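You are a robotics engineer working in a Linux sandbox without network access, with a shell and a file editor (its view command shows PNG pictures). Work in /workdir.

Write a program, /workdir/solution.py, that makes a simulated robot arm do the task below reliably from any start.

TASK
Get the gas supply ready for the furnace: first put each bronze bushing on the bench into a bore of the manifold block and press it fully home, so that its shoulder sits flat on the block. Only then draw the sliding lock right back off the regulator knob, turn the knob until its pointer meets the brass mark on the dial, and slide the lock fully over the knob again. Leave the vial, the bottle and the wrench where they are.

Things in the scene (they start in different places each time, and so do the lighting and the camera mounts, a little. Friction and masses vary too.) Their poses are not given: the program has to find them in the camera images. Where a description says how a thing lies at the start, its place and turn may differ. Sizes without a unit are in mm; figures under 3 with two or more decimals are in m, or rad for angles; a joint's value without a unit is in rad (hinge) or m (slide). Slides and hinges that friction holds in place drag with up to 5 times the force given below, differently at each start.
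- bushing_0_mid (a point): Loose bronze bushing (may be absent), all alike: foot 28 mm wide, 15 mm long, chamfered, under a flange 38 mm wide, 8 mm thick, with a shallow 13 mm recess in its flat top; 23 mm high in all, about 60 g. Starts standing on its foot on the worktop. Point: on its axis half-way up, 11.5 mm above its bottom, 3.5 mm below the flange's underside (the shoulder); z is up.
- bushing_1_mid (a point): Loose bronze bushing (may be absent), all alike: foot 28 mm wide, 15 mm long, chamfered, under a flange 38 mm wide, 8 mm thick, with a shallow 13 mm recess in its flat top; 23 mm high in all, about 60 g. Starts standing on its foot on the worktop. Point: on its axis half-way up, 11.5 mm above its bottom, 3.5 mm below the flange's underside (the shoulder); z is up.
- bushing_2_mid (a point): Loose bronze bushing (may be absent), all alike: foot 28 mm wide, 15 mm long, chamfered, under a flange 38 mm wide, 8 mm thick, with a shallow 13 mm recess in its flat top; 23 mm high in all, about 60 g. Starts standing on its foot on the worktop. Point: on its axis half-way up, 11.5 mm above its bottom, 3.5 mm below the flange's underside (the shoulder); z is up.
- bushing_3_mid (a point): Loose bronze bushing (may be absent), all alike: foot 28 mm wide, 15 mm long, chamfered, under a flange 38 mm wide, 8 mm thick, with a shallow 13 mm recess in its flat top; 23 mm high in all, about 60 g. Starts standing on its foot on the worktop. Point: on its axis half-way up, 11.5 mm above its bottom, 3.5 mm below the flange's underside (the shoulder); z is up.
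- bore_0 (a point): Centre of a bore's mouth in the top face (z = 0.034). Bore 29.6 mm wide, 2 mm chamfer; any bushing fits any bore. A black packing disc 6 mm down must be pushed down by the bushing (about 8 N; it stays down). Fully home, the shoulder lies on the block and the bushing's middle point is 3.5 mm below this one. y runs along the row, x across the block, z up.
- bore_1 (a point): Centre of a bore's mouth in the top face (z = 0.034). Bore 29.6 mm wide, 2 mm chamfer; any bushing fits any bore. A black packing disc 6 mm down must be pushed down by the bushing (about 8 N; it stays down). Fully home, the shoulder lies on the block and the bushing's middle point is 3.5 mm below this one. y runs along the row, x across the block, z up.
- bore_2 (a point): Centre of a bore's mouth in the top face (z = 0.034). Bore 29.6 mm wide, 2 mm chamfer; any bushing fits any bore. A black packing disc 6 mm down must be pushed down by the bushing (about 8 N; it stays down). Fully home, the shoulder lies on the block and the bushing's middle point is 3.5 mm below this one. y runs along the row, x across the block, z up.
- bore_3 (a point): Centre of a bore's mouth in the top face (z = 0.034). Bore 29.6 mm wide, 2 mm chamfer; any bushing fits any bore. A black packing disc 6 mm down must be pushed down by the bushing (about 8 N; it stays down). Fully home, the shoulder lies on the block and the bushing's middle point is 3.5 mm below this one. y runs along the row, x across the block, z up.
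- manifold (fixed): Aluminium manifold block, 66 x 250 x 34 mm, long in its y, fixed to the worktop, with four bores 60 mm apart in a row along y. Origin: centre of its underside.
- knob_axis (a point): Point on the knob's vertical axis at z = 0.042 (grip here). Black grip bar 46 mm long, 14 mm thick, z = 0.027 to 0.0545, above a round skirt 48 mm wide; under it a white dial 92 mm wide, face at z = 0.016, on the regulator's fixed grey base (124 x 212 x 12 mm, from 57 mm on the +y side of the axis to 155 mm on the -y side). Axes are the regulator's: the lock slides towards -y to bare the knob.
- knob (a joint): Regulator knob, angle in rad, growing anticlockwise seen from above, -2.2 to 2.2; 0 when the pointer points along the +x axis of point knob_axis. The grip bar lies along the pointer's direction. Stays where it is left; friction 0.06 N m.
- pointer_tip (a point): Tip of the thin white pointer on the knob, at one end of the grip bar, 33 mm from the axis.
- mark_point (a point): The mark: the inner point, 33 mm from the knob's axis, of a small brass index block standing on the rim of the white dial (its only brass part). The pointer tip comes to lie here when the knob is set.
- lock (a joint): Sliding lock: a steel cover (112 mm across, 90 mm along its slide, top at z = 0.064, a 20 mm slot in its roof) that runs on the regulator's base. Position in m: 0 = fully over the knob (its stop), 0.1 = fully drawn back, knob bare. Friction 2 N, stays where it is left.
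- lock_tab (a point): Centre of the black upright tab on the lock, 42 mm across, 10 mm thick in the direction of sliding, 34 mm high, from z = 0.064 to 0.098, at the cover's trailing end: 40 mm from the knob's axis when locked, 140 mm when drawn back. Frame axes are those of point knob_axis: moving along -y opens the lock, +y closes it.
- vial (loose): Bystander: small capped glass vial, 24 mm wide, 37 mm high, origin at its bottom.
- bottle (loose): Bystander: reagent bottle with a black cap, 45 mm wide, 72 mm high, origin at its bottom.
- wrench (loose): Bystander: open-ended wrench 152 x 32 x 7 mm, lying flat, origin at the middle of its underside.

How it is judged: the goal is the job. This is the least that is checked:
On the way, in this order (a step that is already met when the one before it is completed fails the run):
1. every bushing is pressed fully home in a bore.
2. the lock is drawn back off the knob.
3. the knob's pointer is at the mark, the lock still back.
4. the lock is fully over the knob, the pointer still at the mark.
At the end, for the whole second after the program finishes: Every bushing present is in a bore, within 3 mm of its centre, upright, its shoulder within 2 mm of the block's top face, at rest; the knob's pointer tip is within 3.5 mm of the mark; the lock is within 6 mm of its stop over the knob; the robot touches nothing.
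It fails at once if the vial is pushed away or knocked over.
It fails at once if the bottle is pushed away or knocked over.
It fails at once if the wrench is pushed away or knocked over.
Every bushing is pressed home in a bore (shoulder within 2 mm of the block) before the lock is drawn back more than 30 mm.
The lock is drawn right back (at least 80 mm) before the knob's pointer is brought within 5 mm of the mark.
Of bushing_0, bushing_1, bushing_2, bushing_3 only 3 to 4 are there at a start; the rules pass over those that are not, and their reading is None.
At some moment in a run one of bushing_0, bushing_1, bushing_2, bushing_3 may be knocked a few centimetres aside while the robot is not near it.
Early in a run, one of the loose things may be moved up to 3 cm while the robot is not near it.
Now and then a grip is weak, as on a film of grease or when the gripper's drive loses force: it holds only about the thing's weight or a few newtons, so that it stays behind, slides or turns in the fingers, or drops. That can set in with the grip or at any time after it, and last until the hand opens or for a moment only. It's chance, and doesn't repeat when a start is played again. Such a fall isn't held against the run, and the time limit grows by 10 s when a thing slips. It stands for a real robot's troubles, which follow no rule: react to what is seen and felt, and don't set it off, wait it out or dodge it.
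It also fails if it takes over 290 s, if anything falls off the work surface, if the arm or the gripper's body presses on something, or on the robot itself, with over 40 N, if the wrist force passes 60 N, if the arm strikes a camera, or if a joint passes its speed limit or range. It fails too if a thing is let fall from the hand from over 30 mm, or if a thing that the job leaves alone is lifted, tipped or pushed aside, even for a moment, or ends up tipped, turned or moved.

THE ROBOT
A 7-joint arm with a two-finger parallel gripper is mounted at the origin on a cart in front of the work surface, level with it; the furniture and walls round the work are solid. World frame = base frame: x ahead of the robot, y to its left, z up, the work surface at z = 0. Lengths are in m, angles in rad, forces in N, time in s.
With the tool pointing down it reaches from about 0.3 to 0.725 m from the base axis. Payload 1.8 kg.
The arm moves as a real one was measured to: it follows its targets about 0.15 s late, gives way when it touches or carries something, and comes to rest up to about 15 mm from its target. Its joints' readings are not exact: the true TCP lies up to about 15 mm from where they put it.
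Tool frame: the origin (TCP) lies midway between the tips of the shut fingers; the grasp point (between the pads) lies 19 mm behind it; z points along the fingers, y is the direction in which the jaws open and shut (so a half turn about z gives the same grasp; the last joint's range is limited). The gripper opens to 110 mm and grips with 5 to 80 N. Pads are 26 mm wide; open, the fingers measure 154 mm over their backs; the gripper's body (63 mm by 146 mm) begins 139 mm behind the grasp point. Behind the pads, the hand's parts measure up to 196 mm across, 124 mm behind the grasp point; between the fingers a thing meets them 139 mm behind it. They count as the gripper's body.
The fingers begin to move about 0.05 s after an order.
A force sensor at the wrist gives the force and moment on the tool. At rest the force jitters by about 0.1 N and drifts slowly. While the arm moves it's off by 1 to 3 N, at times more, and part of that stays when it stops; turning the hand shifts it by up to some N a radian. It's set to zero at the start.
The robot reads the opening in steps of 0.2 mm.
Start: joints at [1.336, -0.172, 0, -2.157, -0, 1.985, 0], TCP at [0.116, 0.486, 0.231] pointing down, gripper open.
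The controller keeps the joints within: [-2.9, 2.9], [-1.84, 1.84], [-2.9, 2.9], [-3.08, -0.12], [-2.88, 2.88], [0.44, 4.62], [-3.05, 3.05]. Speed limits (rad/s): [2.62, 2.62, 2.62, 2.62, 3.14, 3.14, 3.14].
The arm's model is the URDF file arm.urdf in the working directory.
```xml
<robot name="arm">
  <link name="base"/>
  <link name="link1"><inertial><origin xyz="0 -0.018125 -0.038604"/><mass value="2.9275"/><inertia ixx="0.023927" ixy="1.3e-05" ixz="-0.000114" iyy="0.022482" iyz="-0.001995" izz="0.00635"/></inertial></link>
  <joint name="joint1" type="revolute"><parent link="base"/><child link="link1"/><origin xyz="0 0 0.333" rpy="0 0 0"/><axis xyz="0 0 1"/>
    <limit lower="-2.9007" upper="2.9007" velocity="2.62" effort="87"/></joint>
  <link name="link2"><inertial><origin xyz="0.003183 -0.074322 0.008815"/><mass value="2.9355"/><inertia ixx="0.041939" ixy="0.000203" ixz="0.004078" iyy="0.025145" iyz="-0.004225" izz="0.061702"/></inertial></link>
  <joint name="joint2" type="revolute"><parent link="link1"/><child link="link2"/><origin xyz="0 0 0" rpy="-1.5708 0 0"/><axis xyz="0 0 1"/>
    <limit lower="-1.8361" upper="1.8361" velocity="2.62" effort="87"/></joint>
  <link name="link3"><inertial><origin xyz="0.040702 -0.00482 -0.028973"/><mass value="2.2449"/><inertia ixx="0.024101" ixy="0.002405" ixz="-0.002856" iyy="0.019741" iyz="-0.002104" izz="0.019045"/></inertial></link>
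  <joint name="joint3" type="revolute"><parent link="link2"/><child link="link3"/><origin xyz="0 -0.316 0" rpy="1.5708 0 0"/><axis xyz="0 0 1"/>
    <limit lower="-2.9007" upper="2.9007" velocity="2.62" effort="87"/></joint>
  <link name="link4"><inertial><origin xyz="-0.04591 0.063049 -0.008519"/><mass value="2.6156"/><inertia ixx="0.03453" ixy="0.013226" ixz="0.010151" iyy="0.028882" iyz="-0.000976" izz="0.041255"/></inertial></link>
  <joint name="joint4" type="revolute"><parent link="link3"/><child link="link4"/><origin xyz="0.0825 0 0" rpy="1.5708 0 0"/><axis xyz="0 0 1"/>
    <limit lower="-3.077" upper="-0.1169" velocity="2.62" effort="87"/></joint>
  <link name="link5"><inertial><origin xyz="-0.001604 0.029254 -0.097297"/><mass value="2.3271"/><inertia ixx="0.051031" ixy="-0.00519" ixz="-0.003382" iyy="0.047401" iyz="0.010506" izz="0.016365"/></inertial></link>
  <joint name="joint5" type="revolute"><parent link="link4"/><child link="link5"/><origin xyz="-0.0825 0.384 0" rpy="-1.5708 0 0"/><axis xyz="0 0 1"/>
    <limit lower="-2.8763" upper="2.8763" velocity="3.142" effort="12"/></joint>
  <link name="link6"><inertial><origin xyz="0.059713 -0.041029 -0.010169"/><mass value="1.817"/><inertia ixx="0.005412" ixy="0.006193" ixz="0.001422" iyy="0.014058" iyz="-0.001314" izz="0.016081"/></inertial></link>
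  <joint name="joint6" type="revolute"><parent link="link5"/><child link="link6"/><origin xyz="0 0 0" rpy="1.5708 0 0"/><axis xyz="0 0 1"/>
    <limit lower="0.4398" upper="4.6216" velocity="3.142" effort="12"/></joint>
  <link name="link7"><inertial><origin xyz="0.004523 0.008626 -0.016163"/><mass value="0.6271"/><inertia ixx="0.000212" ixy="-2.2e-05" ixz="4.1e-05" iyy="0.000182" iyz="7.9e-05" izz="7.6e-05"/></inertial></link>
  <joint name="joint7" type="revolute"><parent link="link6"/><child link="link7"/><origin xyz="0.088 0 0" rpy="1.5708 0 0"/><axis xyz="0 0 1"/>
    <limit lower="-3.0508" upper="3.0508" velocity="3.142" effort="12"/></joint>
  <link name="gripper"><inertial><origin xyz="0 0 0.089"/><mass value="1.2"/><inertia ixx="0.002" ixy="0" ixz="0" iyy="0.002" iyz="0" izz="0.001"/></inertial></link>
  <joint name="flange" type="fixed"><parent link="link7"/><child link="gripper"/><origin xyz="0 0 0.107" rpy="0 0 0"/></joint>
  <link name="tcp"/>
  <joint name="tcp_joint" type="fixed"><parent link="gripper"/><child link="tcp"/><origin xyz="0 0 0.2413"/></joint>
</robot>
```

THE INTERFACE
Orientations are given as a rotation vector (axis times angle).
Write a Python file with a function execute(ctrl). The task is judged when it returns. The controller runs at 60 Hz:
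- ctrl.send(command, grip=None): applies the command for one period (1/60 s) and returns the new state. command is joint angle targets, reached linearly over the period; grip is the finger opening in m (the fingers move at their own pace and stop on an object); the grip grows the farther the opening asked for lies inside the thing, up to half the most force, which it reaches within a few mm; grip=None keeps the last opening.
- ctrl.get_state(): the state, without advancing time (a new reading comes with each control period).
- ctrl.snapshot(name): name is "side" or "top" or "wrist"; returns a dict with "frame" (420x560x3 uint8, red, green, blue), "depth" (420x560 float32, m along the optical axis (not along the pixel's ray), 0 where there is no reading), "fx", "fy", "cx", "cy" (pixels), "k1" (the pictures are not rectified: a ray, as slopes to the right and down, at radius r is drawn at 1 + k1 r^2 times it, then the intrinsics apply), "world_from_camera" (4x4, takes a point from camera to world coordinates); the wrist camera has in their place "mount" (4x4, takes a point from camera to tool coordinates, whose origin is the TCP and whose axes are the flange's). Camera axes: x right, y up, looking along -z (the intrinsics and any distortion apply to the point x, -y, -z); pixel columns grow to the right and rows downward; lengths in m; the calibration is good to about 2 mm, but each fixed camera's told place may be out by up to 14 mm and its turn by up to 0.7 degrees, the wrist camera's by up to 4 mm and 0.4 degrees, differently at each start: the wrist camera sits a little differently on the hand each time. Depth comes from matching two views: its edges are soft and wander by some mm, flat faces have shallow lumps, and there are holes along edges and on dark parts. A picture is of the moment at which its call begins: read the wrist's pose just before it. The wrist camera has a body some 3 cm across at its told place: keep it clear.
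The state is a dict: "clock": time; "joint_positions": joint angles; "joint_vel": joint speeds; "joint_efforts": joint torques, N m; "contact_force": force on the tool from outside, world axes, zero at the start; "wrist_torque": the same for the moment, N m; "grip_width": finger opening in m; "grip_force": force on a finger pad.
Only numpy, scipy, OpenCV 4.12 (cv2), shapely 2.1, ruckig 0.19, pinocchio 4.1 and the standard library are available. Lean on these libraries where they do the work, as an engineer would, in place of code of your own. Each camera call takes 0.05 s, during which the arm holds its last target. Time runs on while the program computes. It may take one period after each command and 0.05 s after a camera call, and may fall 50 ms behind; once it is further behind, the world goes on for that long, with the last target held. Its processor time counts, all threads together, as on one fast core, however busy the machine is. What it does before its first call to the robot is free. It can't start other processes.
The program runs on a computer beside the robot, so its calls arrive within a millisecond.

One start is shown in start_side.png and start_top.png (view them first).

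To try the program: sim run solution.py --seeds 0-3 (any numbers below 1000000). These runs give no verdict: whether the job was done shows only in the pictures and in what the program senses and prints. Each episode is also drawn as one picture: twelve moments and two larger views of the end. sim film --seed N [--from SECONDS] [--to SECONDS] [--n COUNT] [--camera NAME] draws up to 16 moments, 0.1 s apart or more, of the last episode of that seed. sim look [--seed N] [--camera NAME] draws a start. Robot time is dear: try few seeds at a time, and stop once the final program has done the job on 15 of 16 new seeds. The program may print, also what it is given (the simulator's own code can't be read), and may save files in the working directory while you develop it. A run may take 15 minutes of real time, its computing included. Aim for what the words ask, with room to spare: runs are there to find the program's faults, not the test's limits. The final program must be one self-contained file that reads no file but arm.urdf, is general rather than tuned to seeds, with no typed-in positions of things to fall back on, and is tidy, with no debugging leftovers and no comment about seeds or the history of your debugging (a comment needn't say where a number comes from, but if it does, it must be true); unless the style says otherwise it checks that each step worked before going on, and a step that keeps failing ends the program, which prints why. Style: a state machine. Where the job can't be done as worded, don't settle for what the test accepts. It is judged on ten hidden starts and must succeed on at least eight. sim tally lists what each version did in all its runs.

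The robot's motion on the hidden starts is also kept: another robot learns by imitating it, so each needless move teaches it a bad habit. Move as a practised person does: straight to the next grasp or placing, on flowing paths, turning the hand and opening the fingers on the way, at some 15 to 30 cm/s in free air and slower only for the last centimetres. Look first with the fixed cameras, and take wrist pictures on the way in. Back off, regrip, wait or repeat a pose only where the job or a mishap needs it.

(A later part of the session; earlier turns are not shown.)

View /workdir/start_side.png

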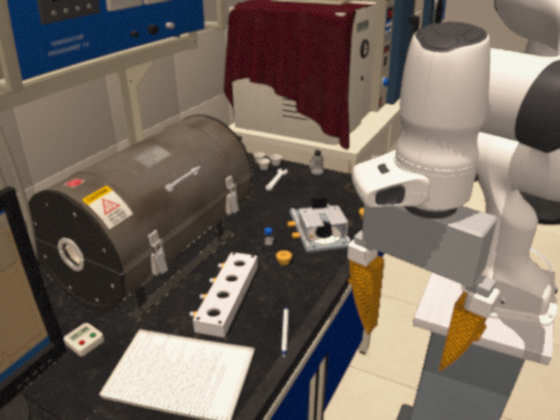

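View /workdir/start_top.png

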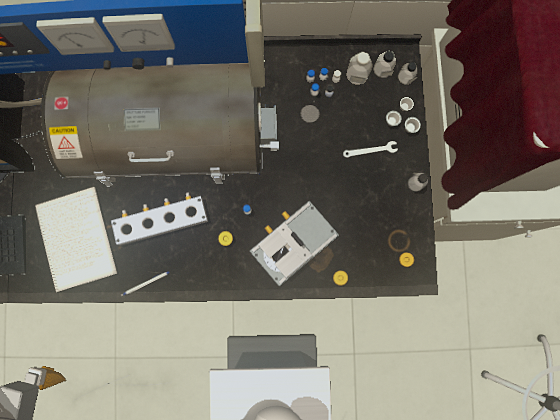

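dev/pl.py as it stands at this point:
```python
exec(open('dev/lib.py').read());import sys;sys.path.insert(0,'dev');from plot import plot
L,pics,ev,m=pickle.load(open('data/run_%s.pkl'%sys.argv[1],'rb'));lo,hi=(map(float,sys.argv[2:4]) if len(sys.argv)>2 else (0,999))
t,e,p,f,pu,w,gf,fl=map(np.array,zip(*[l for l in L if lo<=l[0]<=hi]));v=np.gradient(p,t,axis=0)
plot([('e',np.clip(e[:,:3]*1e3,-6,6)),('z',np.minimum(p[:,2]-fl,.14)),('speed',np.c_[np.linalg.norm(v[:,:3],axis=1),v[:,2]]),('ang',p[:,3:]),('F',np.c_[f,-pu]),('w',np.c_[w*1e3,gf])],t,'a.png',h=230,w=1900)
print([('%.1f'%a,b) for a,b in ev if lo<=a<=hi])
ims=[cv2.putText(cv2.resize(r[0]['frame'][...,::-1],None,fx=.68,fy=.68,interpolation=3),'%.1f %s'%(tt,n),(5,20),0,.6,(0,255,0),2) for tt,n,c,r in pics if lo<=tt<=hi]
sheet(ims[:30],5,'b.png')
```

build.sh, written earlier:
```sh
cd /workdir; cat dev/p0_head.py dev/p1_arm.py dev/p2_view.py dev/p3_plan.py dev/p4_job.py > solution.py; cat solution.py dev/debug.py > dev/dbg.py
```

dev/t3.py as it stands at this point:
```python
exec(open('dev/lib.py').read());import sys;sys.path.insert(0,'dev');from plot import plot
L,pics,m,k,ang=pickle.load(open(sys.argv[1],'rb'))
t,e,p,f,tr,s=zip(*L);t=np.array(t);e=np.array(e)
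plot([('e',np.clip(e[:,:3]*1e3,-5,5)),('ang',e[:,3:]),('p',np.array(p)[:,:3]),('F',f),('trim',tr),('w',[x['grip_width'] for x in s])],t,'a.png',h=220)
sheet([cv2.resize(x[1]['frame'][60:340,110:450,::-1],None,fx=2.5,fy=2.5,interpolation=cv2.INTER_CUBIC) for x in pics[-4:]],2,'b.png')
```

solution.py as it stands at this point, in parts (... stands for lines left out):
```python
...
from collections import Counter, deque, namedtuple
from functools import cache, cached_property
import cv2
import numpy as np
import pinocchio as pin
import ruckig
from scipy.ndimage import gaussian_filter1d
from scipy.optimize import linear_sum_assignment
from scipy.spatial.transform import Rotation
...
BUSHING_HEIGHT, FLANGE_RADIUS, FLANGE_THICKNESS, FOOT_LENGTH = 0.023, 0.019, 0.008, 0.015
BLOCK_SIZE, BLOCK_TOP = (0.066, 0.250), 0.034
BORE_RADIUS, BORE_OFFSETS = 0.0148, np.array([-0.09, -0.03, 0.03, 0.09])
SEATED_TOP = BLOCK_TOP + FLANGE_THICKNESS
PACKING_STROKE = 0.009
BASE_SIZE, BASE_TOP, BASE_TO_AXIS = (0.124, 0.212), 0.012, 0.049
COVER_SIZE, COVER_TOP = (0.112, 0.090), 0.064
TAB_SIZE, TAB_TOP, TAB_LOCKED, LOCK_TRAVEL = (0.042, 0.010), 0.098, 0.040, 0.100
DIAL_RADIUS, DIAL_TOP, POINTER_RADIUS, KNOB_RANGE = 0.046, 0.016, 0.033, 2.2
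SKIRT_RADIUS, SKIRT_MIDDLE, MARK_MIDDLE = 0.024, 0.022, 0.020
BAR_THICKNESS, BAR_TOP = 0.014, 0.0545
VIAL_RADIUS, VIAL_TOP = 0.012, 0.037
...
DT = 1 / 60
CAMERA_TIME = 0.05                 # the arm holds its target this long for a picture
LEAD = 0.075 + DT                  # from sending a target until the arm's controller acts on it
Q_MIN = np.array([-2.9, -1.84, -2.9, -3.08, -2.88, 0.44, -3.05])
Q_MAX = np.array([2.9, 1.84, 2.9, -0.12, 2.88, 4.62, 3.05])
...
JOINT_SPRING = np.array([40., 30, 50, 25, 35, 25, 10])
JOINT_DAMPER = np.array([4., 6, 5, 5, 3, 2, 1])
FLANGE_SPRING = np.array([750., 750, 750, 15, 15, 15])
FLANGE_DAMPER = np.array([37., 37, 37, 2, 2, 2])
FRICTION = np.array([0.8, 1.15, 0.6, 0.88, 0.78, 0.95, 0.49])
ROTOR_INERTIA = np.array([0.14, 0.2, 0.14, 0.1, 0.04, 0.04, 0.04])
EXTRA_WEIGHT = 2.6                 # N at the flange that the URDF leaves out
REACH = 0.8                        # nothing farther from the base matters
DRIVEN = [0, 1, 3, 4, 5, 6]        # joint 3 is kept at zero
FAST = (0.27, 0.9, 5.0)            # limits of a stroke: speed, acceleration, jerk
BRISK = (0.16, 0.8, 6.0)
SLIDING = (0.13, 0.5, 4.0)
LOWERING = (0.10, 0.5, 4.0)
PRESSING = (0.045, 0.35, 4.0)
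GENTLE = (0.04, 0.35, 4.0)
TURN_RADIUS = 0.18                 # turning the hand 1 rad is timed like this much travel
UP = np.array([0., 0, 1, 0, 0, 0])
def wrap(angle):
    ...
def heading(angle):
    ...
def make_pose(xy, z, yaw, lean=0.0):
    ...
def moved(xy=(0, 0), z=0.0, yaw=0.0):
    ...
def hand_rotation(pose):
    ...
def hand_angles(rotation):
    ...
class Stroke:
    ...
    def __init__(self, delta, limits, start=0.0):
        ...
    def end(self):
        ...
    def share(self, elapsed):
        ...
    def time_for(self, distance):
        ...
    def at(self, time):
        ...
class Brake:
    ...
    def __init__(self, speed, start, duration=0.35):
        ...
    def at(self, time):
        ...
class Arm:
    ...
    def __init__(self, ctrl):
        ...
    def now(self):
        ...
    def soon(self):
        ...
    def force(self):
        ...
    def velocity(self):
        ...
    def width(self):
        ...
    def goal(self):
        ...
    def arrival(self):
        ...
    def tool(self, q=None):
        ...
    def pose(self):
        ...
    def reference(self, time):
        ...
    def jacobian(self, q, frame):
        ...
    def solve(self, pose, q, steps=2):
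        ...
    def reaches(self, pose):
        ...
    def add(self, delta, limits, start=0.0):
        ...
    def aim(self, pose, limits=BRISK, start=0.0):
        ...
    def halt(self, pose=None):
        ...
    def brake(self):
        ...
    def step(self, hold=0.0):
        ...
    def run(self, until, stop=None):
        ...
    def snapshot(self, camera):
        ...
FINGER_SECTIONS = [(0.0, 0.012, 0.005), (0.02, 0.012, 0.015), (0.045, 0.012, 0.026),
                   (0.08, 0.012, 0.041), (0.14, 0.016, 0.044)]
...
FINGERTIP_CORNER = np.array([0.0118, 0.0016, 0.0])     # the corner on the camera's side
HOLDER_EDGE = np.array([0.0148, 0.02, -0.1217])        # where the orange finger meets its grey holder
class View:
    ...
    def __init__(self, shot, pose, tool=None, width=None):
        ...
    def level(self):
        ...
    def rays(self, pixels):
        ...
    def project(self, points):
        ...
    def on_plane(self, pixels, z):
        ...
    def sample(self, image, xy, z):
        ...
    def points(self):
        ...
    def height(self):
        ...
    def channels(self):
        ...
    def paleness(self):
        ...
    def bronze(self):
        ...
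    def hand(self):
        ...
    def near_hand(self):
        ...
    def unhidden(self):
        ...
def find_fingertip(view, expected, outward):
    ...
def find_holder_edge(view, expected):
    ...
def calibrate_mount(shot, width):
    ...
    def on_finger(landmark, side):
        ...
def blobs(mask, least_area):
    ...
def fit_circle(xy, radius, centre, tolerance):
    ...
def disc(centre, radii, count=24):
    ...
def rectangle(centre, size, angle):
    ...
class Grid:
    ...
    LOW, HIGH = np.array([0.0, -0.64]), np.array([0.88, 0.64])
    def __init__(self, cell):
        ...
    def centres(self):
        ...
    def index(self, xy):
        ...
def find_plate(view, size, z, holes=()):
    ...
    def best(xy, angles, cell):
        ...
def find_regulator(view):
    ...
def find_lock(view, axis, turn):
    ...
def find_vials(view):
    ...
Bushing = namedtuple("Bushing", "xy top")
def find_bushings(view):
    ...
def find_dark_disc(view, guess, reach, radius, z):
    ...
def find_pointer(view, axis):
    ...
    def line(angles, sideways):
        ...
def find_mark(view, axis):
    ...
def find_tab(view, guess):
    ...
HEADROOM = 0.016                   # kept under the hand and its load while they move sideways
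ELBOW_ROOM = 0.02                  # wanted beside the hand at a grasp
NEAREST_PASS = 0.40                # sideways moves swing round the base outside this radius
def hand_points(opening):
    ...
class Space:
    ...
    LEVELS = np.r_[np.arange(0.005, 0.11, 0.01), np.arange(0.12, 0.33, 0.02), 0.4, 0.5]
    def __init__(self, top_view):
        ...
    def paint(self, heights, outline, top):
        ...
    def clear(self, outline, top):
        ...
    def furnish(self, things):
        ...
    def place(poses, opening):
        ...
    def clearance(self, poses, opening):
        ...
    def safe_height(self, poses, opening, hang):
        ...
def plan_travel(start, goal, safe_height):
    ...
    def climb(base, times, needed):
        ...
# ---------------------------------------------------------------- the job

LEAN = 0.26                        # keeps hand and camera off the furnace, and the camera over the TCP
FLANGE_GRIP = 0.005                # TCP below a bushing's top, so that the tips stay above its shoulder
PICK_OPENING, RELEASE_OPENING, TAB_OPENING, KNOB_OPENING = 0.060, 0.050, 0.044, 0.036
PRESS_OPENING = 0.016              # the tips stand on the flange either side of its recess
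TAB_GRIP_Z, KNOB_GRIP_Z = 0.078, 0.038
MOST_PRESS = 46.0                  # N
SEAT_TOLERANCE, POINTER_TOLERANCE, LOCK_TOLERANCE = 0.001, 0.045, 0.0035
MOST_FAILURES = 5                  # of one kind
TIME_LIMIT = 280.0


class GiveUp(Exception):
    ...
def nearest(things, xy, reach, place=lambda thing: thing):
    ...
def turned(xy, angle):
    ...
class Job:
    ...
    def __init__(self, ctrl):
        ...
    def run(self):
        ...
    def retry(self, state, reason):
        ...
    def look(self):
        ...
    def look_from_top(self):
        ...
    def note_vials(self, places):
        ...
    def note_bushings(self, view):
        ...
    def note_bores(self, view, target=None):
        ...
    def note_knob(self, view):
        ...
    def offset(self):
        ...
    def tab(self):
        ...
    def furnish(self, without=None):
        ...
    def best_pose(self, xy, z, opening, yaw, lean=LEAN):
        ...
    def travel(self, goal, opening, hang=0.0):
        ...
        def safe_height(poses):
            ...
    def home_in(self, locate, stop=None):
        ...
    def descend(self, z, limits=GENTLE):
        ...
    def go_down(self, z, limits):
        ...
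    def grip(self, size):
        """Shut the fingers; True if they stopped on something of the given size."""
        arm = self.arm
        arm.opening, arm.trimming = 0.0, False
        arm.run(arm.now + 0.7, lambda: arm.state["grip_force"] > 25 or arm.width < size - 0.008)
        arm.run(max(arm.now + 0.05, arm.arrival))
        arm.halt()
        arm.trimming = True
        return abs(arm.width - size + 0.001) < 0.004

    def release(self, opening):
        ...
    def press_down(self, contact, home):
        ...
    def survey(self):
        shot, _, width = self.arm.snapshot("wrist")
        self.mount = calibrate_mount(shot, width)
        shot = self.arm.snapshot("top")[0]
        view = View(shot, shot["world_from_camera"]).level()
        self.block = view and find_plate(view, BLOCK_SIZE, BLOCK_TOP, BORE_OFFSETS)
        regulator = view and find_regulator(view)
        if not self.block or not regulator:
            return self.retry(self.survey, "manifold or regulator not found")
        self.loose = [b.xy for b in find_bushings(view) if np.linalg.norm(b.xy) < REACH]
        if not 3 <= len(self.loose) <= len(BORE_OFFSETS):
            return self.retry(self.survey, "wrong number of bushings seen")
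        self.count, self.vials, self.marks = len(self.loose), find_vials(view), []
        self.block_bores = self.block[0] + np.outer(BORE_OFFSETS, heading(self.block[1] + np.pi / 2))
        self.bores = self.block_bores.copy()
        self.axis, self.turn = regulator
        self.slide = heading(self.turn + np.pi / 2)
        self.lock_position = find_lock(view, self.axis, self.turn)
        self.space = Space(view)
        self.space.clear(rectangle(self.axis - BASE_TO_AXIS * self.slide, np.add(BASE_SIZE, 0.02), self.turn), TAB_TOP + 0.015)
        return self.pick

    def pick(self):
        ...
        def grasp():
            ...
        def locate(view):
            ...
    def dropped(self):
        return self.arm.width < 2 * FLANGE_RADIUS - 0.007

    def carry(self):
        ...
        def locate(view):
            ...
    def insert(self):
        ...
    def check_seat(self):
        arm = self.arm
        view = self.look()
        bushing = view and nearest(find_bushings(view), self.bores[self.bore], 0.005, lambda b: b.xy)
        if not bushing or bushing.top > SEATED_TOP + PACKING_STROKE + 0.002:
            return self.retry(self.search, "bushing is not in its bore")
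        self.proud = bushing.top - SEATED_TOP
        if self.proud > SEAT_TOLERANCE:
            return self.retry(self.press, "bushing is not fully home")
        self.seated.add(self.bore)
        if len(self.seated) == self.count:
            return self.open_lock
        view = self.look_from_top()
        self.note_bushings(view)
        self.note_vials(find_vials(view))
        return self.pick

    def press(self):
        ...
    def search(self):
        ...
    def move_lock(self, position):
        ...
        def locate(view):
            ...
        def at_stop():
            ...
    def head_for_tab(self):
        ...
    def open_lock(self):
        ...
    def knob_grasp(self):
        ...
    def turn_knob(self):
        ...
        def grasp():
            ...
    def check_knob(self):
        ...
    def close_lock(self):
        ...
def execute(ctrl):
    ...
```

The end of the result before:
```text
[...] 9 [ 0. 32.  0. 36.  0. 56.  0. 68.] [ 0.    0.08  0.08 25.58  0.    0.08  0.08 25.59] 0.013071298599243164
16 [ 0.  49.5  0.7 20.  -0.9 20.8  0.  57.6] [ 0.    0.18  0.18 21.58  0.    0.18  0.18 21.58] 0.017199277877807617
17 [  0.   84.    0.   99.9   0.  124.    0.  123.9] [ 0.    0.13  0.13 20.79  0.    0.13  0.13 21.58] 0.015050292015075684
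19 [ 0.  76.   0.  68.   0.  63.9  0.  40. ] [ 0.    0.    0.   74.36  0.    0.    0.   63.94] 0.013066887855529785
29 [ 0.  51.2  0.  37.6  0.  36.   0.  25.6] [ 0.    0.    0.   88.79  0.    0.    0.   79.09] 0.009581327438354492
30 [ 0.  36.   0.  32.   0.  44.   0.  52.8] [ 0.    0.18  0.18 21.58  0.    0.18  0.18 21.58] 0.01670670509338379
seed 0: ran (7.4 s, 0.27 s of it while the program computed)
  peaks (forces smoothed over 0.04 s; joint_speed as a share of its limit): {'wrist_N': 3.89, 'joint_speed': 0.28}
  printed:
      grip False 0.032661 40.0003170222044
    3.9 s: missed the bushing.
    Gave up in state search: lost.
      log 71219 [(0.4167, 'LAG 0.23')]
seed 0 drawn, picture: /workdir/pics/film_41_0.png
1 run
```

```bash
cd /workdir; python3 - <<'E'
exec(open('dev/ed.py').read())
edit('p4_job','return abs(arm.width - size + 0.001) < 0.004','return size - PAD_GIVE < arm.width < size + 0.005','arm.width < size - 0.008','arm.width < size - PAD_GIVE','2 * FLANGE_RADIUS - 0.007','2 * FLANGE_RADIUS - PAD_GIVE',
'MOST_PRESS =','PAD_GIVE = 0.008                   # the opening reads up to this much less than the thing held\nMOST_PRESS =',
'        return self.pick\n\n    def pick','        self.space.clear(rectangle(self.block[0], np.add(BLOCK_SIZE, 0.02), self.block[1]), BLOCK_TOP + 0.03)\n        return self.pick\n\n    def pick')
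E
sh dev/build.sh; sim run dev/dbg.py --seeds 0-0; python3 dev/pl.py 71219 0 18
```

```text
seed 0: stopped at 45.90 s: the program stopped with an error, or used up its computing time (45.9 s, 0.27 s of it while the program computed)
  peaks (forces smoothed over 0.04 s; joint_speed as a share of its limit): {'wrist_N': 18.87, 'joint_speed': 0.72}
  printed:
    Traceback (most recent call last):
      File "/workdir/dev/dbg.py", line 1352, in execute
        pickle.dump((L,pics,ev,j.mount),open('data/run_%s.pkl'%key,'wb'))
        ~~~~~~~~~~~^^^^^^^^^^^^^^^^^^^^^^^^^^^^^^^^^^^^^^^^^^^^^^^^^^^^^^
    OSError: [Errno 27] File too large
      7.1 seat bore 3 proud -0.7 hang 19.0 maxF 20 lat 5
      14.5 seat bore 2 proud -0.5 hang 18.9 maxF 19 lat 5
      22.6 seat bore 1 proud -0.5 hang 18.9 maxF 20 lat 6
      30.9 seat bore 0 proud -0.6 hang 18.9 maxF 18 lat 7
      36.5 open_lock 97.2
      knob from -0.80 to -0.05 0.0 [0. 0.]
      41.3 knob pointer -0.090 mark -0.085
      45.9 close_lock -4.8
    Done after 45.9 s.
      log 71219 [(0.4167, 'LAG 0.23')]
seed 0 drawn, picture: /workdir/pics/film_42_0.png
1 run
Traceback (most recent call last):
  File "/workdir/dev/pl.py", line 2, in <module>
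    L,pics,ev,m=pickle.load(open('data/run_%s.pkl'%sys.argv[1],'rb'));lo,hi=(map(float,sys.argv[2:4]) if len(sys.argv)>2 else (0,999))
                ~~~~~~~~~~~^^^^^^^^^^^^^^^^^^^^^^^^^^^^^^^^^^^^^^^^^^
_pickle.UnpicklingError: pickle data was truncated
```

```bash
cd /workdir; wc -l solution.py dev/p?_*.py; ls -la data/run_71219.pkl; df -h . | tail -1; python3 - <<'E'
exec(open('dev/ed.py').read())
edit('debug',"pickle.dump((L,pics,ev,j.mount),open('data/run_%s.pkl'%key,'wb'))","""for _,_,_,r in pics:r[0]['depth']=np.clip(r[0]['depth']*2e4,0,65535).astype(np.uint16)
        n=(len(pics)+19)//20;pickle.dump((L,n,ev,j.mount),open('data/run_%s.pkl'%key,'wb'))
        for k in range(n):pickle.dump(pics[20*k:20*k+20],open('data/run_%s_%d.pkl'%(key,k),'wb'))""")
edit('pl',"pickle.load(open('data/run_%s.pkl'%sys.argv[1],'rb'))","load(sys.argv[1])")
open('dev/lib.py','a').write('''
def load(key):
    L,n,ev,m=pickle.load(open('data/run_%s.pkl'%key,'rb'));pics=sum((pickle.load(open('data/run_%s_%d.pkl'%(key,k),'rb')) for k in range(n)),[])
    for _,_,_,r in pics:r[0]['depth']=(r[0]['depth']/2e4).astype(np.float32)
    return L,pics,ev,m
def mkview(p,m):
    s,T,w=p[3];return (View(s,T@m,T,w) if p[2]=='wrist' else View(s,s['world_from_camera'])).level()
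''')
E
sh dev/build.sh; sim run dev/dbg.py --seeds 1,16
```

View /workdir/pics/film_42_0.png

```text
  1320 solution.py
    33 dev/p0_head.py
   251 dev/p1_arm.py
   376 dev/p2_view.py
   123 dev/p3_plan.py
   537 dev/p4_job.py
  2640 total
-rw-r--r-- 1 agent agent 67108864 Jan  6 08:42 data/run_71219.pkl
/dev/vda        252G  2.9G   79G   4% /
seed 1: ran (34.15 s, 0.32 s of it while the program computed)
  peaks (forces smoothed over 0.04 s; joint_speed as a share of its limit): {'wrist_N': 22.19, 'joint_speed': 0.65}
  printed:
      6.7 seat bore 2 proud -0.1 hang 18.2 maxF 21 lat 5
      12.5 seat bore 1 proud 0.0 hang 18.2 maxF 23 lat 8
      18.2 seat bore 0 proud 0.2 hang 18.2 maxF 21 lat 8
      22.8 open_lock 99.6
      knob from -1.17 to 0.57 0.0 [0.0424 0.0424]
      28.0 knob pointer 0.531 mark 0.541
      32.8 close_lock -2.4
    Done after 32.8 s.
      log 51250 [(0.4167, 'LAG 0.23')]
seed 16: ran (36.8 s, 0.22 s of it while the program computed)
  peaks (forces smoothed over 0.04 s; joint_speed as a share of its limit): {'wrist_N': 23.06, 'joint_speed': 0.54}
  printed:
      7.0 seat bore 2 proud -0.7 hang 19.0 maxF 21 lat 5
      13.7 seat bore 1 proud -0.7 hang 19.2 maxF 20 lat 4
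      20.8 seat bore 0 proud -0.7 hang 18.9 maxF 24 lat 4
      25.4 open_lock 98.3
      knob from -1.30 to 0.74 0.0 [0.1768 0.1768]
      30.8 knob pointer 0.707 mark 0.725
      35.5 close_lock -3.8
    Done after 35.5 s.
      log 72710 [(0.3667, 'LAG 0.23')]
seed 1 drawn, picture: /workdir/pics/film_44_1.png
seed 16 drawn, picture: /workdir/pics/film_44_16.png
2 run
```

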